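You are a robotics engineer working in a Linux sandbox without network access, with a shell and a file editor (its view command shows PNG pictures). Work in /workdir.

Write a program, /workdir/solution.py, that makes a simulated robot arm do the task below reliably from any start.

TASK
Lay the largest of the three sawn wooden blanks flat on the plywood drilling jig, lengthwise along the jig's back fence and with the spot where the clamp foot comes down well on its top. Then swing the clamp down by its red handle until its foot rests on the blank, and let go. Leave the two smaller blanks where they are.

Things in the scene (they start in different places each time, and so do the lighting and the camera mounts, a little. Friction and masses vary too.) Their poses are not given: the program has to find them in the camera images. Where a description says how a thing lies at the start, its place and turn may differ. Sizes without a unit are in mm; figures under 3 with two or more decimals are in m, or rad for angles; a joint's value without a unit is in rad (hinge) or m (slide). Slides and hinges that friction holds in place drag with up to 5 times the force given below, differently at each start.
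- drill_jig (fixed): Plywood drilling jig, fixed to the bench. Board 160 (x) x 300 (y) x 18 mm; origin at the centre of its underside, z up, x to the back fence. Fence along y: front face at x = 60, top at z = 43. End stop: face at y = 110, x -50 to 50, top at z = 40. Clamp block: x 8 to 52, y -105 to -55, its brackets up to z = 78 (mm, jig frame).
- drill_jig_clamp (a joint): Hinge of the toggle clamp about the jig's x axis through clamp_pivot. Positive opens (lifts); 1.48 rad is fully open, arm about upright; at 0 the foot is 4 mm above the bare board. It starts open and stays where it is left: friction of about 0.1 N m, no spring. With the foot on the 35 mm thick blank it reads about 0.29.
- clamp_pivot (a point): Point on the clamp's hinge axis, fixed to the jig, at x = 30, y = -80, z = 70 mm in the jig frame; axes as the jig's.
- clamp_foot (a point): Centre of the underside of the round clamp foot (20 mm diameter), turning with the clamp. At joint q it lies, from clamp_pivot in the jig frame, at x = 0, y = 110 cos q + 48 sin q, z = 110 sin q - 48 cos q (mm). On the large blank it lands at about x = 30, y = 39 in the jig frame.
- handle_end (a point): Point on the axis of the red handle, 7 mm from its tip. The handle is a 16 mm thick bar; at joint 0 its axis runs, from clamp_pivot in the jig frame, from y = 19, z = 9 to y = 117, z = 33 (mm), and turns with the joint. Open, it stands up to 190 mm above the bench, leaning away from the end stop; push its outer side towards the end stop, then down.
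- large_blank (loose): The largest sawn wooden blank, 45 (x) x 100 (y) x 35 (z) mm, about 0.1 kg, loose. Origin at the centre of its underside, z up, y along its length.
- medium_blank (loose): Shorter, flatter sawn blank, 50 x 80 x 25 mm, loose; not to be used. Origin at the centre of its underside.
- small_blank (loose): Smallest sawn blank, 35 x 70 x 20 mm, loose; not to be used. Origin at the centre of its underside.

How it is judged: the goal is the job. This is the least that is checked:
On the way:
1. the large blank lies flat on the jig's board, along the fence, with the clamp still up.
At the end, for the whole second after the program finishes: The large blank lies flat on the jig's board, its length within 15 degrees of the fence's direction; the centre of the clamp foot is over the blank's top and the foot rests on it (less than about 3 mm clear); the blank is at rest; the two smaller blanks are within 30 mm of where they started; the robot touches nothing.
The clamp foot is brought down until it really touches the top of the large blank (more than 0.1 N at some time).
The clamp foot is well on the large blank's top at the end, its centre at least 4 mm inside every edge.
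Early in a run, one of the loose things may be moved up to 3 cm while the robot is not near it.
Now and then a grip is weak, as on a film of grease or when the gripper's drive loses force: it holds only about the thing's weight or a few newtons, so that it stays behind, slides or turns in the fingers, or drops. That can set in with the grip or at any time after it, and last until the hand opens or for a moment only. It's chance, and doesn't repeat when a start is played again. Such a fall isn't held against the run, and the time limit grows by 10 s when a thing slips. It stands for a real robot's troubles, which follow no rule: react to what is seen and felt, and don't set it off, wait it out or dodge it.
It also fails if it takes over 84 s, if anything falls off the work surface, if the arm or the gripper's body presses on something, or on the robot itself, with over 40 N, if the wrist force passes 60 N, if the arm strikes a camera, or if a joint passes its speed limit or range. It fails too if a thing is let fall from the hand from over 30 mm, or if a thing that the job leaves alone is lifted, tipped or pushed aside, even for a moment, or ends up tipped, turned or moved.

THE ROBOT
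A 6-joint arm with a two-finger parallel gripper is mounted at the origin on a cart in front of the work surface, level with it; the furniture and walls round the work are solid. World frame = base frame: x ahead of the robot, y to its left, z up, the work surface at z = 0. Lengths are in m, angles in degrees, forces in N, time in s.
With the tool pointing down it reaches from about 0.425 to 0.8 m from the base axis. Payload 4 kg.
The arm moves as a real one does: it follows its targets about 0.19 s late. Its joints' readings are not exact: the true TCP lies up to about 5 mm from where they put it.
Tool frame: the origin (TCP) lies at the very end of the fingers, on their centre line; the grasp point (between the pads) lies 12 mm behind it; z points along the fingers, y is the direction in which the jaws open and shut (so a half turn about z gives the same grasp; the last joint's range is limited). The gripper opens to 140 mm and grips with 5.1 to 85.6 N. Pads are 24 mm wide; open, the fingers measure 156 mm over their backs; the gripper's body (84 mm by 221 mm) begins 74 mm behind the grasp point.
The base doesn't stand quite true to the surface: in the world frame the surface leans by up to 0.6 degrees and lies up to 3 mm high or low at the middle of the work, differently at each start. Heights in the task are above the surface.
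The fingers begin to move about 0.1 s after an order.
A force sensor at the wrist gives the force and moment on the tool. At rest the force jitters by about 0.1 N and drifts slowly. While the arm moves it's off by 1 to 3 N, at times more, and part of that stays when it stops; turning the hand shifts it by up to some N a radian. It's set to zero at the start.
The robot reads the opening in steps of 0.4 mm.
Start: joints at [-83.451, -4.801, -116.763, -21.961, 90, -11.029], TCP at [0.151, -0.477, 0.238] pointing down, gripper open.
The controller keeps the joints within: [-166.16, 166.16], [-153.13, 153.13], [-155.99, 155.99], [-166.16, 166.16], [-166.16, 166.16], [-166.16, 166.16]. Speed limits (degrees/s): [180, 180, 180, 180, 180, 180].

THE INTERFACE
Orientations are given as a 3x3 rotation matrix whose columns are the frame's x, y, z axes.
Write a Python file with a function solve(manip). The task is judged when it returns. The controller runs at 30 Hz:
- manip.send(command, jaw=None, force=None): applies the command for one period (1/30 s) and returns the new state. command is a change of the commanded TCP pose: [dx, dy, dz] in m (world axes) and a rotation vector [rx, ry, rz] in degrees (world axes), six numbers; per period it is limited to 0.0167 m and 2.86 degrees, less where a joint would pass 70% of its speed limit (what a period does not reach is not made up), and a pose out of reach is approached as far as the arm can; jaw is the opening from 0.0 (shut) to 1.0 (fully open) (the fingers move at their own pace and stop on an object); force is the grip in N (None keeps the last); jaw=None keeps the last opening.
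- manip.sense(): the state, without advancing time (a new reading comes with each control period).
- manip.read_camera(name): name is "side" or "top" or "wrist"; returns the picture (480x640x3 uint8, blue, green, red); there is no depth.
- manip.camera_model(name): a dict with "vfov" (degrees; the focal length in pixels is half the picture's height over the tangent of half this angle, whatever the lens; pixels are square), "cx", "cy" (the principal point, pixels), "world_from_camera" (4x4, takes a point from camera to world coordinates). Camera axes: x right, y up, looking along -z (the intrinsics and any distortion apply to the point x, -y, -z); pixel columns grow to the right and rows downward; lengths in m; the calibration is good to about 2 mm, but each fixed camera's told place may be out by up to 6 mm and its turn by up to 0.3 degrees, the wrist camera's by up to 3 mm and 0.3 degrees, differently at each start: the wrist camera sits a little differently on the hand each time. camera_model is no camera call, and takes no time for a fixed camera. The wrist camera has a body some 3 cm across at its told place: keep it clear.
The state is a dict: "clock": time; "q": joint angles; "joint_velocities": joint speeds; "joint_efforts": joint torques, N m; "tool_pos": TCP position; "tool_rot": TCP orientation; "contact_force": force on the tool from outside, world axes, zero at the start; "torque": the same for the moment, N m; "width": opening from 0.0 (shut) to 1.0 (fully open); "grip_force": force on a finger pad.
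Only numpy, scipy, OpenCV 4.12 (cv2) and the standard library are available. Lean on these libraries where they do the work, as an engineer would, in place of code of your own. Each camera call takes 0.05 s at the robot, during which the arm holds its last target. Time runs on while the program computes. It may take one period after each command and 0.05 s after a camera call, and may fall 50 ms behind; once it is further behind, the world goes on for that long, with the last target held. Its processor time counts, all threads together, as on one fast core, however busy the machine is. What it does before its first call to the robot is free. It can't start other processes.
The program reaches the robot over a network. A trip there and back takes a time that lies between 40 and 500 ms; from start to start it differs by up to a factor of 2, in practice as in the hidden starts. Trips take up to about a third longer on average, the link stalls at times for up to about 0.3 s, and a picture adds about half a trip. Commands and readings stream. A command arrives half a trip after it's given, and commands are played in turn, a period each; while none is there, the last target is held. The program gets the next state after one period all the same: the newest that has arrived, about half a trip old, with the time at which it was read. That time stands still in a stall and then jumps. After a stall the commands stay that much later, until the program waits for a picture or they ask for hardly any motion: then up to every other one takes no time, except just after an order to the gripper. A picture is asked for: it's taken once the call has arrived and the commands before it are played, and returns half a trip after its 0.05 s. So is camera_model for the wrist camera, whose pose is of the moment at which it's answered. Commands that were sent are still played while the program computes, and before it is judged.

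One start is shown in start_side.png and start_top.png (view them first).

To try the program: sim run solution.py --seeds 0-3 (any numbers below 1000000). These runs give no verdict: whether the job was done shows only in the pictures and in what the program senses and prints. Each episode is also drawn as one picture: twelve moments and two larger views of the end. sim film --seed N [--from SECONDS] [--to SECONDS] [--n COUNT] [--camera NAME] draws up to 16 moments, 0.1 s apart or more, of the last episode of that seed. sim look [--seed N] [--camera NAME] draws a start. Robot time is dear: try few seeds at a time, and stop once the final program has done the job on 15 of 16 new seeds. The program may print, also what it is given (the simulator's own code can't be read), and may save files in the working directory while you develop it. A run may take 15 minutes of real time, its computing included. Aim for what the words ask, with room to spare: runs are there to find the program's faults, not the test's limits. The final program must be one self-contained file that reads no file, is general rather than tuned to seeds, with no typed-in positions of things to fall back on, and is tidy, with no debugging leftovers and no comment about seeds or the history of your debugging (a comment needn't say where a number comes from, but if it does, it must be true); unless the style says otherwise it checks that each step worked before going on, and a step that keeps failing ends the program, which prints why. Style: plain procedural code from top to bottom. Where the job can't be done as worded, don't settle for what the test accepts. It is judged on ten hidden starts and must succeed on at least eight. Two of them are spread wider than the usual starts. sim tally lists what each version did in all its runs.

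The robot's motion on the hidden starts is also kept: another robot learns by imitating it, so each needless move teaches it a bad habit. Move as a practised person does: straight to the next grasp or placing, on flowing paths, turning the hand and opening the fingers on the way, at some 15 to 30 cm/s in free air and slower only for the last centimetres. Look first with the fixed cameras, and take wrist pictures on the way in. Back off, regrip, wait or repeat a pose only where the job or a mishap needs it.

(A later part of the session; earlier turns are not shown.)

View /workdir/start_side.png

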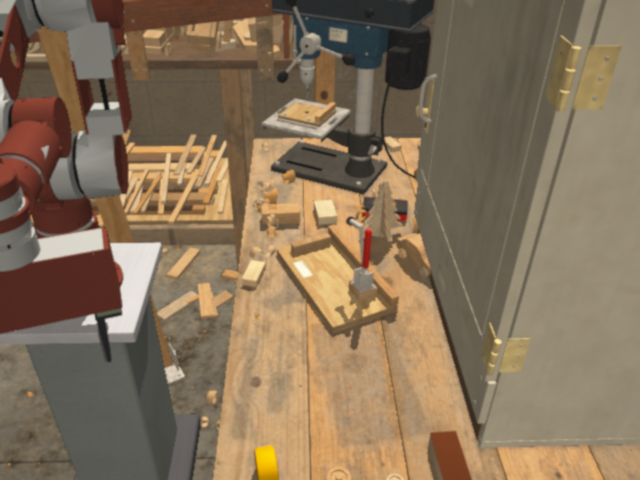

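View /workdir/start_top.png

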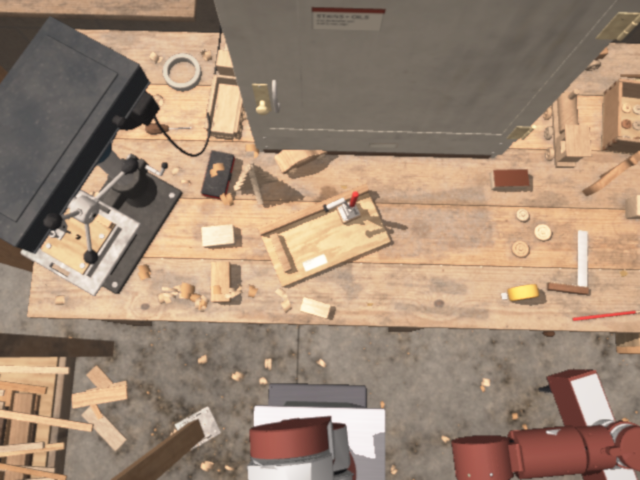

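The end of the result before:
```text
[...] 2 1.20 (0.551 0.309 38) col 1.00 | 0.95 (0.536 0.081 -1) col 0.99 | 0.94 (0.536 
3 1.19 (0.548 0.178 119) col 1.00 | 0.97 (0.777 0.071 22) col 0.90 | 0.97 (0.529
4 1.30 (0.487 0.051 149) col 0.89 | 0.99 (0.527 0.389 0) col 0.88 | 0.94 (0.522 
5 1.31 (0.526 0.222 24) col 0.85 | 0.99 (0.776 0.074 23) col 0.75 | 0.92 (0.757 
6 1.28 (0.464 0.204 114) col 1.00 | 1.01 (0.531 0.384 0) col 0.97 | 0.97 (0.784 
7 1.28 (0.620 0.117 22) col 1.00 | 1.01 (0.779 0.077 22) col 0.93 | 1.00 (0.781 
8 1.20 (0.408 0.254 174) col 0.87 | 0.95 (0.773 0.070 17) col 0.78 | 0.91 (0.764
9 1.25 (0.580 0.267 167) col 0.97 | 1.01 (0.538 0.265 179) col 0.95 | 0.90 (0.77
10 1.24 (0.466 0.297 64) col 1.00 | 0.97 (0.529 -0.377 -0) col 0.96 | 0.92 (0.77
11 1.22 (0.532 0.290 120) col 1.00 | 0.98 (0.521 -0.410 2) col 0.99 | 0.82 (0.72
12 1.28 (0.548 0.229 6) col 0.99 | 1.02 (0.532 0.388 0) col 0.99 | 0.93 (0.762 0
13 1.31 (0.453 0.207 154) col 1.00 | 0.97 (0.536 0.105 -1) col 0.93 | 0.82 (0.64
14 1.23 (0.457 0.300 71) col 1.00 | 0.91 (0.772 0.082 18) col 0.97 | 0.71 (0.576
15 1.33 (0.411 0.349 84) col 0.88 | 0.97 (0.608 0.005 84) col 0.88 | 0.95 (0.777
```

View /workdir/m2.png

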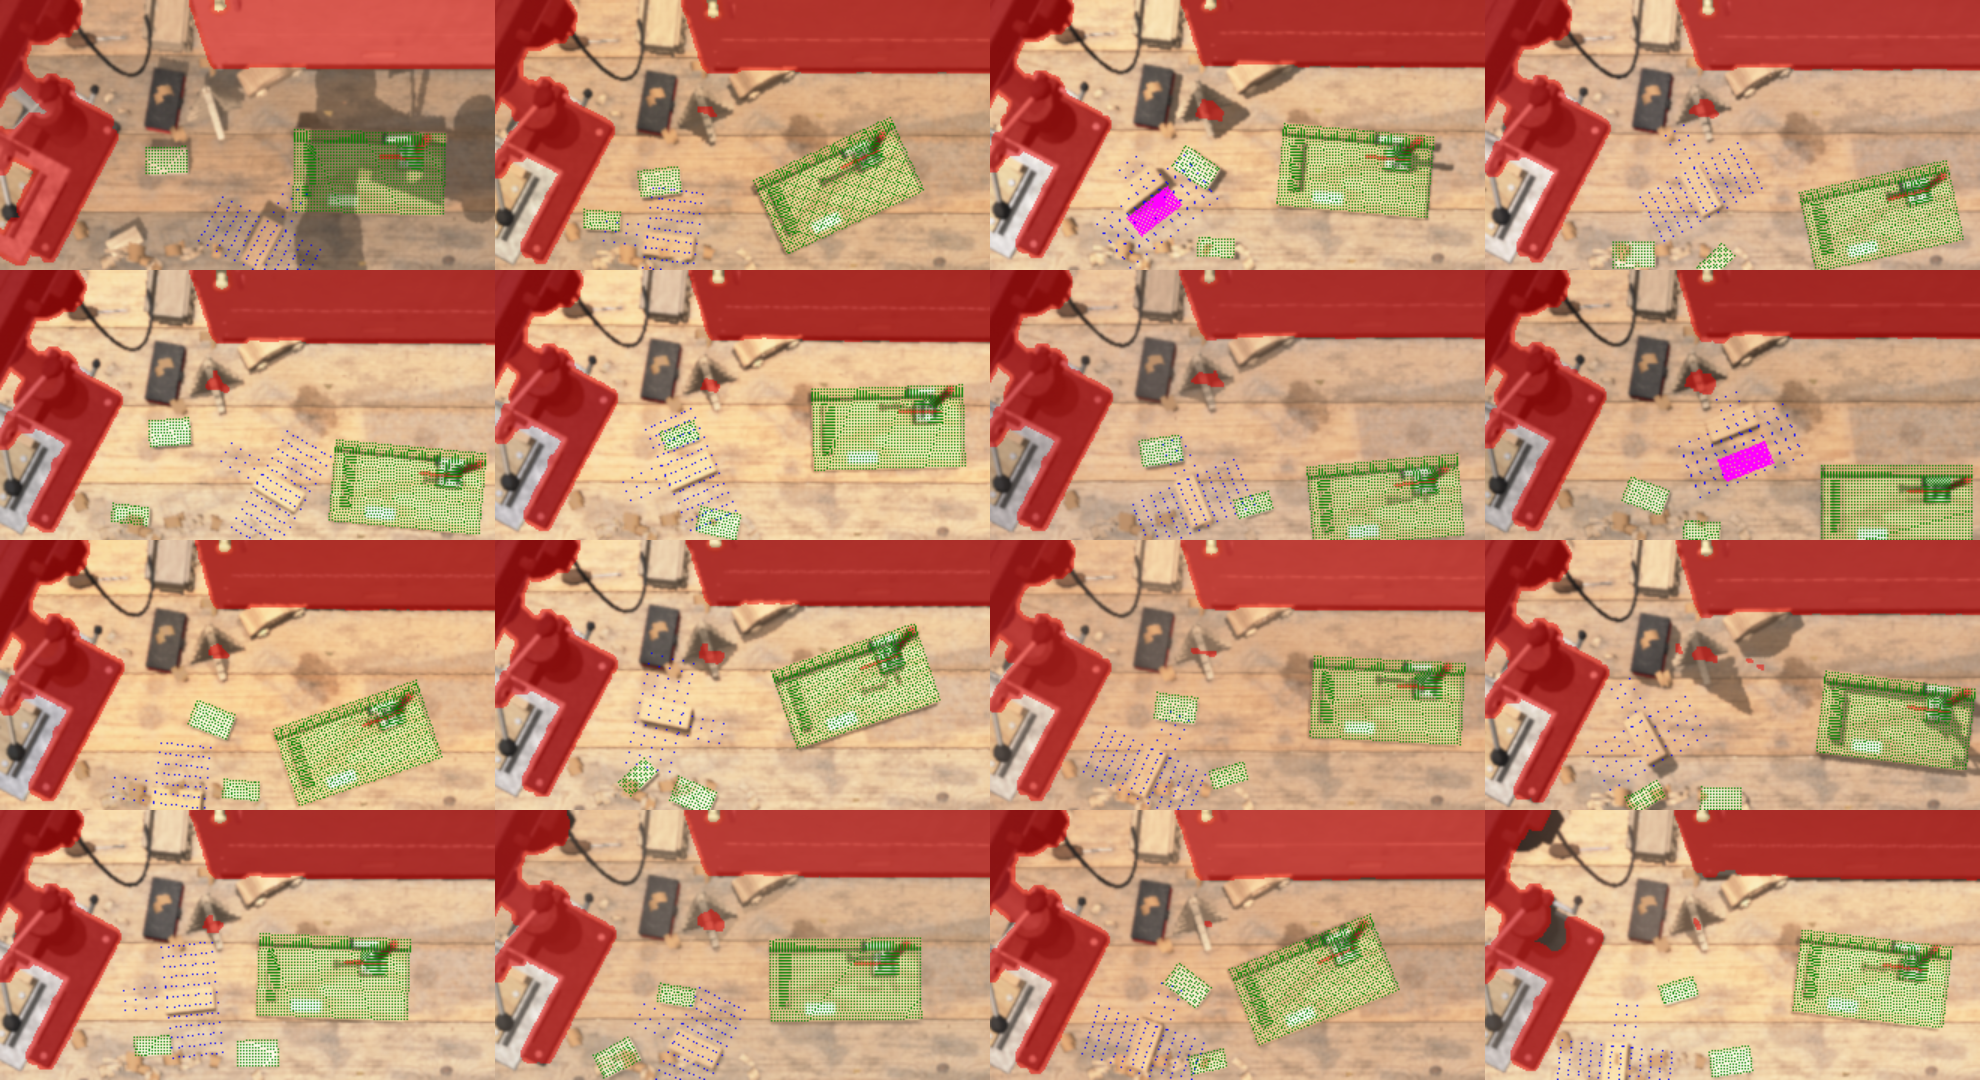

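```bash
cd /workdir; awk 'length>120' solution.py; grep -n -i 'seed\|debug' solution.py; wc -l solution.py; md5sum solution.py; sed -n 1,420p solution.py
```

```bash
cd /workdir; sed -n '421,$p' solution.py
```

```text
983 solution.py
1fbec588fc9828c0ebffe900d42f1fd2  solution.py
"""Lay the large blank along the drilling jig's fence and swing the toggle clamp down on it.

Things are found by fitting box models to the edges in the pictures: roughly with the fixed
cameras, then closely with the wrist camera. Contacts are found with the wrist force sensor.

A pose is a 4x4 matrix. A hand target is (x, y, z, yaw, lean, roll): the hand points down, turned by
yaw, leaning towards its camera and rolled to the left of that. Units are m and rad unless stated.
"""
import itertools

import cv2
import numpy as np
from scipy.ndimage import convolve1d, distance_transform_edt, map_coordinates
from scipy.spatial import KDTree
from scipy.spatial.transform import Rotation

cv2.setNumThreads(1)
MM = 0.001
DEG = np.pi / 180
PERIOD = 1 / 30


def box(x0, x1, y0, y1, z0, z1):
    """Lower and upper corner, in m, of a box given in mm."""
    return np.array([[x0, y0, z0], [x1, y1, z1]]) * MM


# Shapes are lists of boxes. A blank's frame is at its centre.
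LARGE = [box(-22.5, 22.5, -50, 50, -17.5, 17.5)]
LARGE_ON_EDGE = [box(-17.5, 17.5, -50, 50, -22.5, 22.5)]
MEDIUM = [box(-25, 25, -40, 40, -12.5, 12.5)]
SMALL = [box(-17.5, 17.5, -35, 35, -10, 10)]
BOARD = box(-80, 80, -150, 150, 0, 18)
JIG = [BOARD, box(60, 80, -150, 150, 18, 43), box(-50, 50, 110, 130, 18, 40)]
CLAMP_BLOCK = box(8, 52, -105, -55, 18, 78)
CLAMP = [box(-10, 10, 0, 122, -10, 44), box(-12, 12, 98, 122, -49, 0)]

# The clamp's hinge in the jig's frame, and points in the frame that turns with the clamp.
PIVOT = np.array([30, -80, 70]) * MM
HANDLE = np.array([[0, 19, 9], [0, 117, 33]]) * MM
PUSH_SPOT = np.array([0, 95, 33.5]) * MM
FOOT = np.array([0, 110, -48]) * MM
CLAMP_OPEN, CLAMP_SHUT = 1.48, 0.29

# Sections through the gripper's body, which reaches out opposite the camera, and through the camera.
HAND = [box(-68, 20, -111, 111, -86, -86), box(-68, 20, -111, 111, -180, -180), box(20, 105, -8, 33, -180, -180)]
START = np.array([0.151, -0.477, 0.238, -72.42 * DEG, 0, 0])
WRIST_OFFSET = 0.095      # of the TCP from the arm's plane
WRIST_RANGE = 160 * DEG
NEAREST = 0.47            # to the base, on the way from place to place
FULL_OPENING = 0.140
FINGER = 9 * MM           # thickness near the tip
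GRIP = 20                 # N
FAST, MODERATE, SLOW, CREEP = 0.28, 0.16, 0.06, 0.008
TURN_RATE, TILT_RATE = 75 * DEG, 30 * DEG
BLEND = 0.4               # s over which a change of speed or direction is spread
HOVER = 0.10              # height over a grasp or a placing from which the wrist camera looks
FENCE_GAP = 13.5 * MM     # room for a finger between the blank and the fence
BLANK_ALONG = 52 * MM     # near the end stop, so that the gripper's body passes the open clamp
GOOD_FIT = 0.55           # least score of a blank in a wrist picture
TRIES = 6

# The way over the open clamp to the outer side of its handle: y and z in the jig's frame (mm), and speed.
OVER_THE_HANDLE = [(25, 185, FAST), (-10, 220, FAST), (-115, 220, FAST), (-143, 200, MODERATE), (-141, 168, MODERATE)]

# The map of the work area: its corner, cell size and number of cells along x and y.
MAP_CORNER, MAP_CELL, MAP_SIZE = np.array([0.39, -0.65]), 0.003, (180, 440)


# ---------------------------------------------------------------- geometry

def frame(position=(0, 0, 0), turn=(0, 0, 0)):
    """Pose from a position and a rotation vector (or a stack of each)."""
    position = np.asarray(position, float)
    pose = np.tile(np.eye(4), position.shape[:-1] + (1, 1))
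    pose[..., :3, :3] = Rotation.from_rotvec(turn).as_matrix()
    pose[..., :3, 3] = position
    return pose


def apply(pose, points):
    return np.asarray(points) @ pose[:3, :3].T + pose[:3, 3]


def inv(pose):
    return np.linalg.inv(pose)


def yaw_of(pose):
    return np.arctan2(pose[1, 0], pose[0, 0])


def tilt_of(pose):
    return np.arccos(min(1, pose[2, 2]))


def level(pose, z):
    """The pose with its tilt taken out, at height z."""
    return frame([*pose[:2, 3], z], [0, 0, yaw_of(pose)])


def wrap(angle, period=2 * np.pi):
    return (angle + period / 2) % period - period / 2


def ramp(value, zero_at, one_at):
    return np.clip((value - zero_at) / (one_at - zero_at), 0, 1)


def outside(points, half_size):
    """Distance in x and y of points from a rectangle about the origin."""
    return np.linalg.norm(np.maximum(abs(points[..., :2]) - half_size[:2], 0), axis=-1)


def best(scored):
    return max(scored, key=lambda item: item[0])


def clamp_pose(jig, angle):
    return jig @ frame(PIVOT, [angle, 0, 0])


def hand_pose(target):
    pose = frame(target[:3])
    pose[:3, :3] = Rotation.from_euler("xyz", [np.pi - target[5], target[4], target[3]]).as_matrix()
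    return pose


def arm_heading(position):
    """The first joint's angle with the TCP at a position, which is the yaw with the last joint at 0."""
    return np.arctan2(position[1], position[0]) - np.arcsin(WRIST_OFFSET / np.hypot(*position[:2]))


def hand_target(pose):
    """The hand target without roll that is nearest to a tool pose."""
    heading = arm_heading(pose[:3, 3])
    return np.array([*pose[:3, 3], heading + wrap(yaw_of(pose) - heading), -np.arcsin(pose[2, 0]), 0])


def raised(target, height):
    return target + [0, 0, height, 0, 0, 0]


def tool_pose(state):
    pose = frame(state["tool_pos"])
    pose[:3, :3] = state["tool_rot"]
    return pose


# ----------------------------------------------------------- model fitting

def make_view(picture, model, camera_pose, close_up=False):
    """A picture's projection, its log brightness and colour, and layers (0..1) for the colours sought.

    Colours are taken relative to the bench's wood. In a close-up much of it lies in the hand's shadow."""
    focal = picture.shape[0] / 2 / np.tan(model["vfov"] * DEG / 2)
    lens = np.array([[focal, 0, -model["cx"]], [0, -focal, -model["cy"]], [0, 0, -1]])
    mix = np.float32([[0.2, 0.5, 0.3], [-2, 1, 1], [0, -2, 2]])
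    tone = cv2.transform(np.log(picture.astype(np.float32) + 20), mix)
    view = {"matrix": lens @ inv(camera_pose)[:3], "eye": camera_pose[:3, 3], "close_up": close_up,
            "tone": tone, "blurred": {}, "blockers": []}
    bench = (tone if close_up else on_map(view, "tone", 0)[60:-60, :120])[::4, ::4]
    wood = np.median(bench[bench[..., 1] > 0.35], axis=0)
    light, warmth, redness = cv2.split(tone - wood)
    bright = ramp(light, -1.6, -1.0) if close_up else ramp(light, -1.2, -0.5)
    shade_free = warmth - 0.1 * np.minimum(light, 0) * (not close_up)
    return {**view, "light": light,
            "tan": bright * ramp(abs(shade_free - 0.11), 0.25 if close_up else 0.19, 0.08) * ramp(redness, 0.4, 0.2),
            "pale": bright * ramp(shade_free, 0, -0.1) * (1 if close_up else 0.3 + 0.7 * ramp(light, -0.05, 0.12)),
            "red": ramp(redness, 0.45, 0.85),
            "grey": ramp(warmth + 0.5 * redness, -0.19, -0.31),
            "dull": ramp(light, 0, -0.15) * ramp(warmth, 0, -0.08) * ramp(warmth, -0.32, -0.17)}


def project(view, poses, points):
    """Pixel columns and rows of points given in the frame of a pose (or of each in a stack)."""
    matrix = (view["matrix"] @ poses).astype(np.float32)
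    pixels = matrix[..., :3] @ np.float32(points).T + matrix[..., 3:]
    return pixels[..., 0, :] / pixels[..., 2, :], pixels[..., 1, :] / pixels[..., 2, :]


def rectify(view, layer, plane, cell, size):
    """A layer on a grid in the plane of a pose: columns along its x axis, rows along its y axis."""
    grid = np.array([[cell, 0, 0], [0, cell, 0], [0, 0, 0], [0, 0, 1]])
    return cv2.warpPerspective(view[layer], view["matrix"] @ plane @ grid, size, None,
                               cv2.INTER_LINEAR | cv2.WARP_INVERSE_MAP, cv2.BORDER_REPLICATE)


def on_map(view, layer, z):
    return rectify(view, layer, frame([*MAP_CORNER, z]), MAP_CELL, MAP_SIZE)


def colour_share(view, layer, pose, points):
    return float(cv2.remap(view[layer], *project(view, pose[None], points), cv2.INTER_LINEAR).mean())


def top_points(corners, spacing=0.006):
    """A grid of points over a box's top."""
    xs, ys = (np.linspace(low, high, round((high - low) / spacing) + 1) for low, high in corners.T[:2])
    return np.array(list(itertools.product(xs, ys, corners[1, 2:])))


def in_sight(view, pose, points, blockers):
    """Which of the points, given in a pose's frame, are in the picture and behind no (pose, shape)."""
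    u, v = project(view, pose, points)
    height, width = view["tone"].shape[:2]
    seen = (u > 4) & (u < width - 5) & (v > 4) & (v < height - 5)
    for place, shape in [*blockers, *view["blockers"]]:
        eye, ends = apply(inv(place), view["eye"]), apply(inv(place) @ pose, points)
        for low, high in shape:
            cuts = (np.array([low + 0.2 * MM, high - 0.2 * MM])[:, None] - eye) / (ends - eye + 1e-12)
            enter, leave = cuts.min(0).max(1), cuts.max(0).min(1)
            seen &= ~((enter < leave) & (enter < 1) & (leave > 0))
    return seen


def visible_edges(view, pose, shape, blockers=()):
    """The shape's edges that the view can see, as short pieces of five points each."""
    edges = []
    for corners in shape:
        for axis, i, j in itertools.product(range(3), (0, 1), (0, 1)):
            low, high = corners[:, axis]
            count = 5 * max(1, round((high - low) / 0.022))
            points = np.empty((count, 3))
            points[:, axis] = low + (high - low) * (np.arange(count) + 0.5) / count
            points[:, axis - 1], points[:, axis - 2] = corners[i, axis - 1], corners[j, axis - 2]
            edges.append(points)
    points = np.vstack(edges)
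    seen = in_sight(view, pose, points, [(pose, shape), *blockers])
    return points.reshape(-1, 5, 3)[seen.reshape(-1, 5).all(1)]


def size_of(step):
    return np.sqrt(cv2.transform(step * step, np.ones((1, 3))))


def strength(view, step, roughness):
    """0..1: how far a colour step across a line stands out from the colour's changes along it."""
    size = size_of(step)
    return size / (size + (1.5 * roughness + 0.01 if view["close_up"] else roughness + 0.05))


def edge_scores(view, poses, pieces, blur):
    """For each pose, how well the pieces lie on edges of the picture, 0..1."""
    if blur not in view["blurred"]:
        view["blurred"][blur] = cv2.GaussianBlur(view["tone"], (0, 0), 0.6 * blur)
    u, v = project(view, poses, pieces.reshape(-1, 3))
    du, dv = u[:, 4::5] - u[:, ::5], v[:, 4::5] - v[:, ::5]
    length = np.hypot(du, dv) + 1e-3
    du, dv = np.repeat(du / length * blur, 5, 1), np.repeat(dv / length * blur, 5, 1)
    left, right, ahead, behind = (
        cv2.remap(view["blurred"][blur], u + a, v + b, cv2.INTER_LINEAR, None, cv2.BORDER_REPLICATE)
        for a, b in ((dv, -du), (-dv, du), (du, dv), (-du, -dv)))
    step, roughness = (cv2.resize(values, length.shape[::-1], interpolation=cv2.INTER_AREA)
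                       for values in (left - right, size_of(ahead - behind)))
    return (strength(view, step, roughness) * length).sum(1) / length.sum(1)


def fit_edges(view, pose, pieces, spread, blurs, tries=120):
    """Best (score, pose) near a pose, by a random search that narrows with each blur (in pixels).

    spread: how far to search along and about the pose's axes, in mm and degrees."""
    if len(pieces) < 4:
        return 0.0, pose
    random = np.random.default_rng(0)
    winner, shifts = np.zeros(6), random.normal(size=(tries, 6)) * spread * np.repeat([MM, DEG], 3)
    for blur in blurs:
        shifts[0] = winner
        scores = edge_scores(view, pose @ frame(shifts[:, :3], shifts[:, 3:]), pieces, blur)
        elite = shifts[np.argsort(-scores)[:tries // 10]]
        winner = elite[0]
        shifts = winner + random.normal(size=(tries, len(elite))) @ (elite - elite.mean(0)) / np.sqrt(len(elite))
    return float(scores.max()), pose @ frame(winner[:3], winner[3:])


def fit(view, pose, shape, spread, blurs, tries=120, blockers=()):
    return fit_edges(view, pose, visible_edges(view, pose, shape, blockers), spread, blurs, tries)


def outline_guesses(view, shape, layer, centre, reach, cell, count):
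    """Level poses, within reach of a centre, at which the picture shows the outline of a blank's top."""
    half_size = shape[0][1]
    half = round((reach + half_size[1]) / cell)
    a, b = np.round(half_size[:2] / cell).astype(int)
    run = round(0.011 / cell) * 2 + 1
    near = np.hypot(*np.ogrid[-half:half, -half:half]) * cell < reach
    found = []
    for yaw in np.arange(0, 90, 5) * DEG:
        plane = frame(centre, [0, 0, yaw]) @ frame([-half * cell, -half * cell, half_size[2]])
        flat, colour = (rectify(view, name, plane, cell, (2 * half, 2 * half)) for name in ("tone", layer))
        step_x, step_y = cv2.Sobel(flat, -1, 1, 0, ksize=1), cv2.Sobel(flat, -1, 0, 1, ksize=1)
        edge_x = strength(view, cv2.blur(step_x, (1, run)), cv2.blur(size_of(step_y), (1, run)))
        edge_y = strength(view, cv2.blur(step_y, (run, 1)), cv2.blur(size_of(step_x), (run, 1)))
        for w, h, turn in ((a, b, 0), (b, a, np.pi / 2)):
            sides, ends = cv2.blur(edge_x, (1, 2 * h + 1)), cv2.blur(edge_y, (2 * w + 1, 1))
            score = np.roll(sides, w, 1) * np.roll(sides, -w, 1) * np.roll(ends, h, 0) * np.roll(ends, -h, 0)
            score *= near * cv2.blur(colour, (2 * w - 1, 2 * h - 1)) ** 2
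            rows, cols = np.nonzero((score == cv2.dilate(score, np.ones((7, 7)))) & (score > 0))
            for k in np.argsort(-score[rows, cols])[:count]:
                spot = apply(plane, [cols[k] * cell, rows[k] * cell, -half_size[2]])
                found.append((score[rows[k], cols[k]], spot, yaw + turn))
    kept = []
    for _, spot, yaw in sorted(found, key=lambda item: -item[0]):
        if all(np.linalg.norm(spot - s) > 4 * cell or abs(wrap(yaw - y, np.pi)) > 0.25 for s, y in kept):
            kept.append((spot, yaw))
        if len(kept) == count:
            break
    return [frame(spot, [0, 0, yaw]) for spot, yaw in kept]


def top_colour(view, pose, shape, layer):
    """Share of the visible part of a blank's top that has a layer's colour."""
    points = top_points(shape[0]) * [0.7, 0.85, 1]
    points = points[in_sight(view, pose, points, [])]
    return colour_share(view, layer, pose, points) if len(points) else 0.0


# ------------------------------------------------------- the fixed cameras

def fixed_views(manip):
    models = {name: manip.camera_model(name) for name in ("top", "side")}
    return [make_view(manip.read_camera(name), model, model["world_from_camera"]) for name, model in models.items()]


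def find_jig(top, side):
    """The jig's pose: its upright red handle gives the place, its edges the turn."""
    above, beside = (np.mean([on_map(view, "red", z) for z in np.linspace(0.10, 0.185, 8)], 0) for view in (top, side))
    _, redness, _, cell = cv2.minMaxLoc(above * (0.3 + cv2.dilate(beside, np.ones((5, 5)))))
    spot = [*(MAP_CORNER + MAP_CELL * np.array(cell)), 0]
    handle = apply(clamp_pose(frame(), CLAMP_OPEN), HANDLE.mean(0)) * [1, 1, 0]
    rough = [fit(top, frame(spot, [0, 0, yaw]) @ frame(-handle), JIG, (6, 6, 0, 0, 0, 2), (2, 2), 40)
             for yaw in np.arange(-90, 90, 6) * DEG]
    rough.sort(key=lambda item: -item[0])
    score, jig = best(fit(top, guess, JIG, (4, 4, 0, 0, 0, 2), (2, 1, 1), 80) for _, guess in rough[:3])
    if redness < 0.15 or score < 0.45:
        raise RuntimeError("the fixed cameras do not show the jig")
    return jig


def surface_under(position, jig):
    """Height of the bench, or of the jig's board, under a position."""
    return jig[2, 3] + BOARD[1, 2] if outside(apply(inv(jig), position), BOARD[1]) == 0 else 0.0


def come_to_rest(blank, jig):
    """The large blank's pose once it lies flat on what is under it."""
    return level(blank, surface_under(blank[:3, 3], jig) + LARGE[0][1, 2])


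def find_blank(top, side, shape, layer, scene, may_be_on_jig=False, ruled_out=()):
    """The likeliest pose of a blank in the work area, or None."""
    middle = [0.55, 0, shape[0][1, 2]]
    candidates = []
    for guess in outline_guesses(top, shape, layer, middle, 0.52, 0.0025 if shape is LARGE else 0.004, 24):
        spot = guess[:3, 3]
        off_jig = outside(apply(inv(scene["jig"]) @ guess, top_points(0.8 * shape[0], 0.02)), BOARD[1]).min() > 0
        if (0.36 < np.hypot(*spot[:2]) < 0.8 and (off_jig or may_be_on_jig)
                and room_at(scene, spot[None], "furniture") > (0.005 if shape is LARGE else 0.02)
                and all(np.linalg.norm(spot - other) > 0.03 for other in ruled_out)):
            candidates.append(level(guess, spot[2] + surface_under(spot, scene["jig"])))
    scored = [(0.0, None)]
    for guess in candidates[:10 if shape is LARGE else 4]:
        above, pose = fit(top, guess, shape, (2, 2, 0, 0, 0, 2), (1, 1), 60)
        beside, _ = fit(side, pose, shape, (8, 9, 0, 0, 0, 0), (2, 1, 1), 100)
        scored.append(((above + beside) * np.sqrt(ramp(top_colour(top, pose, shape, layer), 0, 0.75)), pose))
    score, pose = best(scored)
    return pose if score > (0.85 if shape is LARGE else 0.5) else None


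def patches(mask):
    """For each cell of a tidied map mask, the statistics (as OpenCV gives them) of its patch; -1 off the mask."""
    mask = cv2.morphologyEx(np.uint8(mask), cv2.MORPH_CLOSE, np.ones((3, 3)))
    _, labels, stats, _ = cv2.connectedComponentsWithStats(cv2.morphologyEx(mask, cv2.MORPH_OPEN, np.ones((5, 5))))
    stats[0] = -1
    return stats[labels]


def map_tall_things(top, side, jig):
    """Maps of the distance (negative inside) to the furniture, and to all that the gripper's body could meet."""
    # Broad grey areas, dark or bright, are machines and furniture, whose upper parts may overhang a little.
    grey, light = on_map(top, "grey", 0.03) > 0.5, on_map(top, "light", 0.03)
    areas = [patches(grey & part)[..., cv2.CC_STAT_AREA] * MAP_CELL ** 2 for part in (light < -0.2, light > -0.35)]
    furniture = cv2.dilate(np.uint8(np.maximum(*areas) > 0.015), cv2.getStructuringElement(cv2.MORPH_ELLIPSE, (7, 7)))
    # Dull wooden things count where both cameras see them all the way up to the body's height.
    # A dark patch that comes in over the map's near edge is only the robot's shadow.
    standing = np.all([cv2.blur(on_map(view, "dull", z), (5, 5)) > 0.25
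                       for view in (top, side) for z in (0.07, 0.09, 0.11)], 0)
    standing &= patches(on_map(top, "light", 0.09) < -0.15)[..., cv2.CC_STAT_LEFT] != 0
    standing = cv2.erode(np.uint8(standing), np.ones((5, 5)))
    tall = furniture | cv2.morphologyEx(standing, cv2.MORPH_OPEN, np.ones((2, 2)))
    ends = apply(clamp_pose(jig, CLAMP_OPEN), [HANDLE[1], FOOT])[:, :2]
    cv2.line(tall, *np.round((ends - MAP_CORNER) / MAP_CELL).astype(int).tolist(), 1, 2)
    return {name: (distance_transform_edt(mask == 0) - distance_transform_edt(mask)) * MAP_CELL
            for name, mask in (("furniture", furniture), ("tall", tall))}


def survey(manip):
    """The scene (jig, smaller blanks, tall things) and the large blank's pose, from the fixed cameras."""
    top, side = fixed_views(manip)
    jig = find_jig(top, side)
    scene = {"jig": jig, "others": [], "jig_on_map": jig[:2, 3], **map_tall_things(top, side, jig)}
    for shape in (MEDIUM, SMALL):
        pose = find_blank(top, side, shape, "pale", scene, ruled_out=[other[:3, 3] for other, _ in scene["others"]])
        if pose is not None:
            scene["others"].append((pose, shape))
    return scene, find_blank(top, side, LARGE, "tan", scene)


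# -------------------------------------------------------- the wrist camera

def wrist_view(arm, scene, clamp_angle=CLAMP_OPEN):
    """Let the arm catch up with its target and take a wrist picture."""
    hold(arm, 9)
    picture = arm["manip"].read_camera("wrist")
    state = arm["manip"].sense()
    tool, half = tool_pose(state), opening(state) / 2 / MM
    if np.abs(state["joint_velocities"]).max() < 1:
        resync(arm, tool)
    if not arm["calibrated"]:
        # The fingertips' outline shows how the camera really sits on the hand.
```

```text
        corners = np.array([[12, half + 6, 0], [12, half, 0], [-12, half, 0], [-12, half, -35]]) * MM
        pieces = np.array([np.linspace(a, b, 7)[1:-1] * [1, side, 1]
                           for side in (1, -1) for a, b in zip(corners, corners[1:])])
        view = make_view(picture, arm["lens"], arm["mount"])
        score, error = fit_edges(view, frame(), pieces, (1.5, 1.5, 0, 0, 0, 0), (3, 3, 2, 2))
        if score > 0.65 and np.linalg.norm(error[:3, 3]) < 6 * MM:
            arm.update(mount=inv(error) @ arm["mount"], calibrated=True)
    view = make_view(picture, arm["lens"], tool @ arm["mount"], close_up=True)
    hand = [box(-13, 13, half - 0.5, half + 14, -80, 1), box(-13, 13, -half - 14, -half + 0.5, -80, 1),
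            box(-42, 16, -111, 111, -160, -76)]
    view["blockers"] = [(tool, hand), (scene["jig"], [CLAMP_BLOCK]), (clamp_pose(scene["jig"], clamp_angle), CLAMP)]
    view["tool"] = tool
    return view


def height_over_support(pose, shape, things):
    """Least height of a blank's underside over the bench and over a list of (pose, shape)."""
    points = apply(pose, top_points(shape[0], 0.01) * [0.9, 0.95, -1])
    ground = np.zeros(len(points))
    for place, boxes in things:
        for corners in boxes:
            under = outside(apply(inv(place), points) - corners.mean(0), np.ptp(corners, axis=0) / 2) == 0
            ground[under] = np.maximum(ground[under], place[2, 3] + corners[1, 2])
    return (points[:, 2] - ground).min()


def blank_likeness(view, pose, shape, layer):
    """0..1: whether a close view shows the blank's edges, on all four sides of its top, and an even colour within."""
    half_size = shape[0][1]
    pieces = visible_edges(view, pose, shape)
    rim = pieces[np.isclose(pieces[..., 2], half_size[2]).all(1)]
    if len(rim) < 5:
        return 0.0
    sides = [rim[np.isclose(rim[..., axis], sign * half_size[axis]).all(1)] for axis in (0, 1) for sign in (1, -1)]
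    weakest = min(edge_scores(view, pose[None], side, 2)[0] if len(side) else 0.3 for side in sides)
    top = pose @ frame(half_size * [-0.9, -0.9, 1])
    warmth = cv2.blur(rectify(view, "tone", top, MM, np.int32(1.8 * half_size[:2] / MM))[..., 1], (7, 7))
    uneven = np.median(abs(warmth - np.median(warmth)))
    score = 0.75 * edge_scores(view, pose[None], pieces, 2)[0] + 0.25 * weakest - 0.1 * ramp(uneven, 0.025, 0.06)
    return score * ramp(top_colour(view, pose, shape, layer), -0.3, 0.5)


def spot_blank(view, guess, shape, layer, reach, supports=(), tilt=0):
    """(score, pose) of the blank within reach of a guess in a wrist view; tilt: degrees to search."""
    scored = []
    for start in [guess, *outline_guesses(view, shape, layer, guess[:3, 3], reach, 0.00125, 6)]:
        _, pose = fit(view, start, shape, (1.5, 1.5, 2 + tilt, tilt, tilt, 2), (3, 3, 2), 80 + 25 * tilt)
        _, pose = fit(view, pose, shape, (0.6, 0.6, 1.5, tilt / 3, tilt / 3, 0.6), (2, 2, 2), 80 + 10 * tilt)
        resting = ramp(abs(height_over_support(pose, shape, supports)), 0.05, 0.008)
        scored.append((resting * blank_likeness(view, pose, shape, layer), pose))
    return best(scored)


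def spot_large_blank(view, guess, scene, fallen):
    """(score, pose, shape) of the large blank. After a fall it may lean on something or lie on edge."""
    if not fallen:
        return *spot_blank(view, guess, LARGE, "tan", 0.055), LARGE
    scored = []
    for shape, tilt, doubt in ((LARGE, 0, 0), (LARGE, 8, 0.04), (LARGE_ON_EDGE, 0, 0.04)):
        start = level(guess, surface_under(guess[:3, 3], scene["jig"]) + shape[0][1, 2] + tilt * MM)
        score, pose = spot_blank(view, start, shape, "tan", 0.08, [*scene["others"], (scene["jig"], JIG)], tilt)
        scored.append((score - doubt, pose, shape))
    return best(scored)


def update_neighbours(view, scene, blank):
    """Look again at those smaller blanks that lie near the large one."""
    for k, (pose, shape) in enumerate(scene["others"]):
        if np.linalg.norm(pose[:3, 3] - blank[:3, 3]) < 0.14:
            score, pose = spot_blank(view, pose, shape, "pale", 0.045)
            if score > GOOD_FIT + 0.05:
                scene["others"][k] = pose, shape


def refit_jig(view, jig, blank):
    """The jig's pose from a wrist view in which the large blank hides a part of it."""
    blockers = [(blank, [LARGE[0] * 1.1])]
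    rough = (fit(view, jig @ frame([x * MM, 0, 0]), JIG, (4, 7, 2, 0, 0, 1), (5, 4, 3, 2), 150, blockers)[1]
             for x in (-7, 0, 7))
    score, jig = best(fit(view, pose, JIG, (1, 1, 2, 0, 0, 0.3), (2, 2, 1, 1), 100, blockers) for pose in rough)
    if score < 0.45:
        raise RuntimeError("the wrist camera does not show the jig where the fixed cameras did")
    return jig


def refit_blank(view, pose, loose):
    """(score, pose) of the large blank. Only if it is not as expected is it sought with the loose spread."""
    near = fit(view, pose, LARGE, (1, 1.5, 1.5, 0, 0, 1), (3, 2, 2))
    if near[0] > GOOD_FIT + 0.1:
        return near
    _, far = fit(view, pose, LARGE, loose, (6, 5, 4, 3, 2), 400)
    score, far = fit(view, far, LARGE, np.array(loose) / 5, (3, 2, 2))
    risen = far[2, 3] - pose[2, 3] > 6 * MM
    return near if risen else best([near, (score - 0.08, far)])


def lies_in_place(blank, jig):
    """Whether the blank lies flat on the board, along the fence, with the foot's spot well on its top."""
    on_jig = inv(jig) @ blank
    foot = apply(inv(blank) @ clamp_pose(jig, CLAMP_SHUT), FOOT)
    over_board = on_jig[2, 3] - LARGE[0][1, 2] - BOARD[1, 2]
    return (tilt_of(on_jig) < 7 * DEG and abs(wrap(yaw_of(on_jig), np.pi)) < 6 * DEG
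            and abs(over_board) < 8 * MM and abs(foot[0]) < 12 * MM and abs(foot[1]) < 30 * MM)


# ---------------------------------------------------------------- planning

def room_at(scene, points, things="tall"):
    """Distance of world points from mapped things. The map shifts with each correction of the jig's pose."""
    cells = (points[..., :2] - scene["jig"][:2, 3] + scene["jig_on_map"] - MAP_CORNER) / MAP_CELL
    return map_coordinates(scene[things], [cells[..., 1], cells[..., 0]], order=1, mode="nearest")


def low_obstacles(scene):
    """World points on top of the things that the fingers must keep off."""
    things = [*scene["others"], (scene["jig"], [*JIG, CLAMP_BLOCK])]
    return np.vstack([apply(pose, top_points(corners)) for pose, shape in things for corners in shape])


def hand_hull():
    """Points, in the tool frame, that span the gripper's body and the wrist camera."""
    return np.vstack([top_points(corners, 0.02) for corners in HAND])


def crowding(scene, tool, hull):
    """Penalty for a tool pose: 0 with room to spare, above 1 when too near a tall thing or a limit of the arm."""
    room = room_at(scene, apply(tool, hull)).min()
    wrist = apply(tool, [0, 0, -0.28])
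    twist = max(abs(wrap(yaw_of(tool) - arm_heading(point))) for point in (wrist, tool[:3, 3]))
    return ((max(0, 0.018 - room) / 0.007) ** 2 + (max(0, 0.42 - np.hypot(*wrist[:2])) / 0.04) ** 2
            + 100 * (twist > WRIST_RANGE - 5 * DEG))


def rolled_clear(scene, target, most):
    """A hand target over the jig, rolled towards the robot as far as it takes to clear what stands behind the jig."""
    hull = hand_hull()
    far_end = hull[hull[:, 1] > 0.11]
    for roll in np.arange(0, most + DEG, 2 * DEG):
        target = np.array([*target[:5], roll])
        if room_at(scene, apply(hand_pose(target), far_end), "furniture").min() > 0.004:
            break
    return target


def grasp_options(shape):
    """Ways to hold the blank: (tool pose in its frame, width, whether it can go onto the jig so, cost)."""
    half_width, half_length, half_height = shape[0][1]
    flat = shape is LARGE
    places = [(shift, 0) for shift in (0, 6, 12, 18, 26, -12, -24)] + [(shift, 15) for shift in (0, 24, -24)]
    for side, lean in itertools.product((1, -1), np.array([0, 8, 15, 22, 30, -15, -30]) * DEG):
        tip = 0.012 - half_height + 0.006 * abs(lean)
        if flat or abs(lean) > 25 * DEG:
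            yield hand_pose([0, 0, tip, (1 - side) * np.pi / 2, lean, 0]), 2 * half_length, False, 1 + 0.6 * abs(lean)
        for shift, shallow in np.array(places) * MM:
            across = hand_pose([0, side * shift, tip + shallow, side * np.pi / 2, lean, 0])
            # On the jig the body needs a little shift or lean, away from the open clamp.
            away = shift + 0.086 * np.sin(lean)
            direct = flat and not shallow and lean >= 0 and away > 0.005
            detour = 0.15 * (away < 0.011) if direct else 1 if flat else 3
            yield across, 2 * half_width, direct, detour + 0.6 * abs(lean) + 9 * abs(shift) + 100 * shallow


def plan_grasp(scene, blank, shape, hand):
    """The grasp that keeps the hand clear of everything and needs the least turning."""
    low, hull = low_obstacles(scene), hand_hull()
    low = low[np.linalg.norm(low - blank[:3, 3], axis=1) < 0.11]
    yaw_at_jig = yaw_of(scene["jig"]) + np.pi / 2
    scored = []
    for grip, width, direct, cost in grasp_options(shape):
        target = hand_target(blank @ grip)
        cost += (abs(target[3] - hand[3]) + 1.5 * abs(target[3] - yaw_at_jig)) / 20
        body_risk = crowding(scene, hand_pose(target), hull)
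        around = apply(inv(frame(target[:3], [0, 0, target[3]])), low[low[:, 2] > target[2] - 2 * MM])
        for slack in (10 * MM, 5 * MM):
            fingers = np.array([0.012 + 0.025 * abs(target[4]), width / 2 + slack + FINGER])
            risk = body_risk + (max(0, 0.008 - outside(around, fingers).min(initial=1)) / 0.004) ** 3
            grasp = {"target": target, "width": width, "opening": width + 2 * slack, "direct": direct, "risk": risk}
            scored.append((10 * slack - cost - risk, grasp))
    return best(scored)[1]


def free_spot(scene, target):
    """The hand target, shifted and turned to a near place on the bench with room all round for another grasp."""
    steps = np.arange(-0.36, 0.36, 0.015)
    spots = target[:2] + np.array(list(itertools.product(steps, steps)))
    radius = np.hypot(*spots.T)
    spots = spots[(spots[:, 0] > MAP_CORNER[0] + 0.04) & (radius > 0.45) & (radius < 0.72)]
    gaps = KDTree(low_obstacles(scene)[:, :2]).query(spots)[0]
    costs = (np.linalg.norm(spots - target[:2], axis=1) + 10 * np.maximum(0, 0.15 - room_at(scene, spots))
             + 20 * np.maximum(0, 0.085 - gaps))
    hull, scored = hand_hull(), []
    for k, turn in itertools.product(np.argsort(costs)[:30], np.arange(-120, 121, 30) * DEG):
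        tool = hand_pose([*spots[k], target[2], target[3] + turn, target[4], 0])
        shifted = hand_target(tool)
        scored.append((-costs[k] - abs(shifted[3] - target[3]) / 10 - crowding(scene, tool, hull), shifted, gaps[k]))
    score, shifted, gap = best(scored)
    if score < -2 or gap < 0.07:
        raise RuntimeError("there is no free place on the bench to change the grip on the blank")
    return shifted


# ------------------------------------------------------------------ motion

def opening(state):
    return state["width"] * FULL_OPENING


def send(arm, target):
    """Command a hand target, and the current opening, for one period."""
    target = np.array(target)
    heading = arm_heading(target)
    target[3] = np.clip(target[3], heading - WRIST_RANGE, heading + WRIST_RANGE)
    old, new = hand_pose(arm["target"]), hand_pose(target)
    turn = Rotation.from_matrix(new[:3, :3] @ old[:3, :3].T).as_rotvec(degrees=True)
    jaw = arm.pop("opening", None)
    arm["target"] = target
    grip = {} if jaw is None else {"jaw": jaw / FULL_OPENING, "force": GRIP}
    return arm["manip"].send([*(new[:3, 3] - old[:3, 3]), *turn], **grip)


def resync(arm, tool):
    """Take the resting hand's pose as the target, if the controller has left a part of the commands undone."""
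    error = inv(hand_pose(arm["target"])) @ tool
    if np.linalg.norm(error[:3, 3]) > 4 * MM or Rotation.from_matrix(error[:3, :3]).magnitude() > 1.5 * DEG:
        arm["target"] = np.r_[hand_target(tool)[:5], np.arctan2(tool[2, 1], -tool[2, 2])]


def hold(arm, periods):
    for _ in range(periods):
        send(arm, arm["target"])


def recoil(arm, direction):
    """Quickly take back the way by which the target is ahead of the hand in a direction."""
    ahead = max(0, (arm["target"][:3] - arm["manip"].sense()["tool_pos"]) @ direction)
    back = arm["target"] - np.r_[ahead * direction, 0, 0, 0]
    steps = int(ahead / 0.011) + 1
    for target in np.linspace(arm["target"], back, steps + 1)[1:]:
        send(arm, target)


def move(arm, legs, stop=None, jaws=None):
    """Flow through (target, speed) legs, rounding the corners. False if stop(state) cut it short.

    jaws: (opening, height): the fingers go to the opening once the hand is above the height."""
    points, times = [arm["target"]], [0.0]
    for target, speed in legs:
        change = target - points[-1]
        travel = np.hypot(np.linalg.norm(change[:3]) / speed, np.linalg.norm(change[4:]) / TILT_RATE)
        times.append(times[-1] + max(travel, abs(change[3]) / TURN_RATE, 1e-6))
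        points.append(target)
    half = round(BLEND / 2 / PERIOD)
    clock = np.arange(1 - half, np.ceil(times[-1] / PERIOD) + half + 1) * PERIOD
    path = np.array([np.interp(clock, times, values) for values in np.transpose(points)]).T
    window = np.hanning(2 * half + 3)[1:-1]
    for target in convolve1d(path, window / window.sum(), axis=0, mode="nearest"):
        step = target - arm["target"]
        state = send(arm, target)
        if jaws and state["tool_pos"][2] > jaws[1]:
            arm["opening"], jaws = jaws[0], None
        if stop and stop(state):
            if step[2] < -0.1 * MM:
                recoil(arm, step[:3] / np.linalg.norm(step[:3]))
            else:
                for share in (0.75, 0.5, 0.25):
                    send(arm, arm["target"] + share * step)
            return False
    if jaws:
        arm["opening"] = jaws[0]
    return True


def round_the_base(start, goal, count):
    """Radii and bearings along the shortest line that keeps its distance from the base."""
    chord = np.linspace(complex(*start[:2]), complex(*goal[:2]), count)
    radius, bearing = abs(chord), np.angle(chord)
    least = min(NEAREST, radius[0], radius[-1])
    if radius.min() < least:
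        tangents = [least / np.cos(np.maximum(0, np.arccos(least / radius[end]) - abs(bearing - bearing[end])))
                    for end in (0, -1)]
        radius = np.max(tangents, axis=0)
    return radius, bearing


def route(start, goal, scene, turning=(0.15, 1.0)):
    """Legs that lift a low hand and take it to the goal, clear of the furniture and over the clamp if need be.

    turning: between which shares of the way the hand turns."""
    legs = []
    if start[2] < goal[2] - 0.04:
        legs = [(raised(start, 0.03), MODERATE), (raised(start, min(0.075, goal[2] - start[2])), FAST)]
        start = legs[-1][0]
    share = np.linspace(0, 1, 41)
    midway = ramp(abs(share - 0.5), 0.45, 0.15)
    path = start + np.outer(ramp(share, *turning), goal - start)
    # A hand that leans far sweeps wide as it turns, so it is kept near upright in mid-way.
    if abs(goal[3] - start[3]) > 20 * DEG:
        path[:, 4] += midway * (np.clip(path[:, 4], -10 * DEG, 10 * DEG) - path[:, 4])

    radius, bearing = round_the_base(start, goal, len(share))
    hull, scored = hand_hull(), []
    for bow in (0, 0.02, 0.04, 0.06):
        bowed = np.maximum(radius - bow * np.sin(np.pi * share), np.minimum(radius, NEAREST))
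        path[:, 0], path[:, 1] = bowed * np.cos(bearing), bowed * np.sin(bearing)
        room = [room_at(scene, apply(hand_pose(target), hull), "furniture").min() for target in path[::2]]
        length = np.linalg.norm(np.diff(path[:, :2], axis=0), axis=1).sum()
        scored.append((min(0, (room - 0.045 * midway[::2]).min()) - 0.7 * length - 0.1 * bow, path.copy()))
    path = best(scored)[1]

    clamp = apply(clamp_pose(scene["jig"], CLAMP_OPEN), (HANDLE[1] + FOOT) / 2)
    over = share[1:-1][np.linalg.norm(path[1:-1, :2] - clamp[:2], axis=1) < 0.1]
    crest = [(place, clamp[2] + 0.055) for place in over] or [(0.5, max(start[2], goal[2]))]
    path[:, 2] = np.interp(share, *zip((0, start[2]), *crest, (1, goal[2])))
    return legs + [(target, FAST) for target in path[1:]]


def feel_along(arm, targets, direction, threshold):
    """Creep through the targets until the force against a direction has risen by the threshold."""
    state = arm["manip"].sense()
    forces, stale = [], 0
    for target in [*targets, *[targets[-1]] * 10]:
        while True:
            # While the link stalls there is no force to go by, so the hand waits.
            previous, state = state, send(arm, target if stale < 3 else arm["target"])
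            stale = stale + 1 if state["clock"] == previous["clock"] else 0
            if stale < 3:
                break
        forces.append(-state["contact_force"] @ direction)
        if len(forces) > 4 and min(forces[-2:]) - np.median(forces[:10]) > threshold:
            recoil(arm, direction)
            return True
    return False


def bumped(arm, limit):
    """A test for move: has the force on the hand changed by more than the limit within half a second?"""
    forces = [arm["manip"].sense()["contact_force"]] * 15

    def test(state):
        forces.append(state["contact_force"])
        return np.linalg.norm(forces[-1] - forces[-15]) > limit
    return test


def lost(width):
    """A test for move: have the fingers closed past the width of what they held?"""
    return lambda state: opening(state) < width - 4 * MM


# -------------------------------------------------------- steps of the job

def approach(arm, scene, grasp):
    """Go to the looking place over a grasp, turning the hand and setting the fingers on the way."""
    legs = route(arm["target"], raised(grasp["target"], HOVER), scene, turning=(0, 0.8))
    move(arm, legs, jaws=(grasp["opening"], grasp["target"][2] + 0.04))


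def shut_fingers(arm, from_opening):
    """Close the fingers, and return the state once they have stopped."""
    arm["opening"] = 0.0
    since = arm["manip"].sense()
    for _ in range(60):
        state = send(arm, arm["target"])
        if abs(opening(state) - opening(since)) > 0.5 * MM or opening(state) > from_opening - 2 * MM:
            since = state
        if state["clock"] - since["clock"] > (0.04 if state["grip_force"] > GRIP / 2 else 0.25):
            break
    return state


def take_hold(arm, grasp):
    """Go down and grip. True if the fingers hold something of the blank's width firmly."""
    target = grasp["target"]
    arm["opening"] = grasp["opening"]
    legs = [(raised(target, 0.055), MODERATE), (raised(target, 0.02), MODERATE), (target, SLOW)]
    if abs(target[3] - arm["target"][3]) > 20 * DEG:
        legs.insert(0, (raised(target, HOVER), FAST))
    if not move(arm, legs, stop=bumped(arm, 20)):
        return False
    hold(arm, 2)
    for _ in range(2):
        state = shut_fingers(arm, grasp["opening"])
        on_blank = abs(opening(state) - grasp["width"]) < 3 * MM
        if on_blank and state["grip_force"] > GRIP / 2:
            return True
        arm["opening"] = grasp["opening"]
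        hold(arm, 14)
        if not on_blank:
            break
        print("The grip feels weak; gripping anew.")
    return False


def set_down(arm, legs, target, width, slack):
    """Follow the legs, lower the blank until it is felt to touch, and let go. False if it fell on the way."""
    is_lost, is_bumped = lost(width), bumped(arm, 15)
    legs = [*legs, (raised(target, 0.03), MODERATE), (raised(target, 0.004), SLOW)]
    move(arm, legs, stop=lambda state: is_lost(state) or is_bumped(state))
    if is_lost(arm["manip"].sense()):
        return False
    creep = [raised(arm["target"], -way) for way in np.arange(0, arm["target"][2] - target[2] + 0.02, CREEP * PERIOD)]
    if not feel_along(arm, creep, np.array([0, 0, -1]), 2.5):
        raise RuntimeError("the blank meets nothing where it should be put down")
    still_held = not is_lost(arm["manip"].sense())
    arm["opening"] = width + 2 * slack
    return still_held


def between_pads(held):
    """A blank's pose in the tool frame, centred and squared as the pads on its sides force it to be."""
    length = held[:3, 1] * [1, 0, 1] / np.hypot(held[0, 1], held[2, 1])
    across = np.array([0, np.sign(held[1, 0]), 0])
    pose = frame(held[:3, 3] * [1, 0, 1])
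    pose[:3, :3] = np.column_stack([across, length, np.cross(across, length)])
    return pose


def lay_on_jig(arm, scene, held, width):
    """Carry the blank (held: its pose in the tool frame) to the jig and lay it down. True if it lies in place."""
    def placing(held):
        centre = [JIG[1][0, 0] - FENCE_GAP - LARGE[0][1, 0], BLANK_ALONG, BOARD[1, 2] + LARGE[0][1, 2]]
        blank = scene["jig"] @ frame(centre, [0, 0, 0 if held[0, 1] > 0 else np.pi])
        target = hand_target(blank @ inv(held))
        # The camera stays on the end stop's side, and the hand must not lean towards the clamp.
        target[3:5] = np.pi / 2 + wrap(target[3] - np.pi / 2), np.clip(target[4], 0, 35 * DEG)
        target = rolled_clear(scene, target, 12 * DEG)
        laid = hand_pose(target) @ held
        target[:3] += blank[:3, 3] - laid[:3, 3]
        return raised(target, abs(laid[2, :3]) @ LARGE[0][1] - LARGE[0][1, 2])

    if not move(arm, route(arm["target"], raised(placing(held), HOVER), scene), stop=lost(width)):
        return False
    view = wrist_view(arm, scene)
    if lost(width)(arm["manip"].sense()):
        return False
    _, blank = refit_blank(view, view["tool"] @ held, (1, 8, 8, 12, 0, 1))
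    held = between_pads(inv(view["tool"]) @ blank)
    scene["jig"] = refit_jig(view, scene["jig"], blank)
    target = placing(held)
    if not set_down(arm, [(raised(target, 0.05), MODERATE)], target, width, 2.5 * MM + 0.02 * target[5]):
        return False
    view = wrist_view(arm, scene)
    score, scene["laid"] = refit_blank(view, come_to_rest(view["tool"] @ held, scene["jig"]), (3, 6, 1, 0, 0, 3))
    return score > 0.45 and lies_in_place(scene["laid"], scene["jig"])


def move_into_the_open(arm, scene, target, held, shape, width):
    """Put the blank down on the bench under a hand target. False if it fell on the way."""
    blank = hand_pose(target) @ held
    target = raised(target, abs(blank[2, :3]) @ shape[0][1] - blank[2, 3] + 2 * MM)
    placed = set_down(arm, route(arm["target"], raised(target, 0.07), scene), target, width, 8 * MM)
    hold(arm, 4)
    return placed


def push_position(jig, angle):
    """Where the TCP is when the front edge of the fingertips meets the handle, with the clamp at an angle."""
    return apply(clamp_pose(jig, angle), PUSH_SPOT) - 0.012 * jig[:3, 1]


def swing_clamp(arm, scene):
    """Go over the handle, push it round until the foot is felt to land, and back off. True if it is on the blank."""
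    jig, start = scene["jig"], arm["target"]

    def at(position):
        return rolled_clear(scene, [*position, yaw_of(jig) + np.pi / 2, 0], 44 * DEG)

    legs = [(raised(start, 0.03), MODERATE), (raised(start, max(0.03, 0.115 - start[2])), FAST)]
    for y, z, speed in OVER_THE_HANDLE:
        legs.append((at(apply(jig, [PIVOT[0], y * MM, z * MM])), speed))
    nearly = CLAMP_SHUT + 0.04
    first, last = at(push_position(jig, CLAMP_OPEN)), at(push_position(jig, nearly))
    for angle, attitude in zip(np.linspace(CLAMP_OPEN, nearly, 24), np.linspace(first[3:], last[3:], 24)):
        legs.append((np.r_[push_position(jig, angle), attitude], 0.13 if angle > nearly + 0.2 else SLOW))
    landed = move(arm, legs, stop=bumped(arm, 20), jaws=(3 * MM, start[2] + 0.035))

    inwards = -clamp_pose(jig, CLAMP_SHUT + 0.24)[:3, 2]
    if landed:
        angles = np.arange(nearly, CLAMP_SHUT - 0.14, -CREEP * PERIOD / np.linalg.norm(PUSH_SPOT))
        landed = feel_along(arm, [np.r_[push_position(jig, angle), last[3:]] for angle in angles], inwards, 3.5)
    beyond = (arm["manip"].sense()["tool_pos"] - push_position(jig, CLAMP_SHUT)) @ inwards
    away = arm["target"] - [*(0.015 * inwards), 0, 0, 0]
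    move(arm, [(away, MODERATE), (raised(away, 0.04), MODERATE)])
    return landed and abs(beyond) < 9 * MM


def handle_is_down(view, jig):
    """Whether a wrist view shows the handle's end where it is with the foot on the blank."""
    return colour_share(view, "red", clamp_pose(jig, CLAMP_SHUT), np.linspace(*HANDLE, 21)[15:19]) > 0.4


def put_blank_on_jig(arm, scene, blank):
    """Fetch the large blank and lay it in place, finding it again whenever it has slipped."""
    fallen, ruled_out = False, []
    for _ in range(TRIES):
        if blank is None:
            raise RuntimeError("the fixed cameras do not show the large blank")
        approach(arm, scene, plan_grasp(scene, blank, LARGE, arm["target"]))
        view = wrist_view(arm, scene)
        score, seen, shape = spot_large_blank(view, blank, scene, fallen)
        as_expected = np.linalg.norm((seen - blank)[:3, 3]) < 0.045 and abs(seen[:3, 0] @ blank[:3, 1]) < 0.1
        if score + 0.08 * as_expected < GOOD_FIT:
            print("The large blank is not under the hand; looking again with the fixed cameras.")
            ruled_out.append(blank[:3, 3])
            move(arm, route(arm["target"], START, scene))
            blank = find_blank(*fixed_views(arm["manip"]), LARGE, "tan", scene, fallen, ruled_out)
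            continue
        blank = seen
        update_neighbours(view, scene, blank)
        if surface_under(blank[:3, 3], scene["jig"]):
            scene["jig"] = refit_jig(view, scene["jig"], blank)
            if shape is LARGE and lies_in_place(blank, scene["jig"]):
                scene["laid"] = blank
                return

        grasp = plan_grasp(scene, blank, shape, arm["target"])
        if grasp["risk"] > 7:
            raise RuntimeError("the hand has no room to grasp the large blank")
        if not grasp["direct"]:
            # Leaning the other way as it is put down rolls a blank on edge over onto its face.
            aside = free_spot(scene, grasp["target"] * [1, 1, 1, 1, 1 if shape is LARGE else -1, 1])
        if not take_hold(arm, grasp):
            print("The grip on the large blank is not firm; trying again.")
            fallen = True
            continue
        held = inv(tool_pose(arm["manip"].sense())) @ blank
        if grasp["direct"]:
            if lay_on_jig(arm, scene, between_pads(held), grasp["width"]):
                return
            print("The large blank slipped or does not lie in place; fetching it again.")
            fallen = True
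        else:
            print("The large blank cannot go onto the jig as it lies; moving it into the open first.")
            fallen = not move_into_the_open(arm, scene, aside, held, shape, grasp["width"]) or shape is not LARGE
        blank = come_to_rest(tool_pose(arm["manip"].sense()) @ held, scene["jig"])
    raise RuntimeError(f"the large blank is not in place after {TRIES} tries")


def close_clamp(arm, scene):
    """Swing the clamp down, and check by feel and by sight that it rests on the blank."""
    for _ in range(3):
        landed = swing_clamp(arm, scene)
        view = wrist_view(arm, scene, CLAMP_SHUT)
        if landed and handle_is_down(view, scene["jig"]):
            if not lies_in_place(fit(view, scene["laid"], LARGE, (1.5, 2, 0, 0, 0, 2), (3, 2, 2))[1], scene["jig"]):
                raise RuntimeError("the large blank shifted under the clamp")
            return
        print("The clamp's foot is not down on the blank; swinging it again.")
        scene["jig"] = refit_jig(view, scene["jig"], scene["laid"])
    raise RuntimeError("the clamp does not come down on the blank")


def solve(manip):
    lens = manip.camera_model("wrist")
    arm = {"manip": manip, "target": START, "lens": lens, "calibrated": False,
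           "mount": inv(tool_pose(manip.sense())) @ lens["world_from_camera"]}
    try:
        scene, blank = survey(manip)
        put_blank_on_jig(arm, scene, blank)
        close_clamp(arm, scene)
        print("Done: the large blank is clamped along the fence.")
    except RuntimeError as error:
        print(f"Stopped: {error}.")
```

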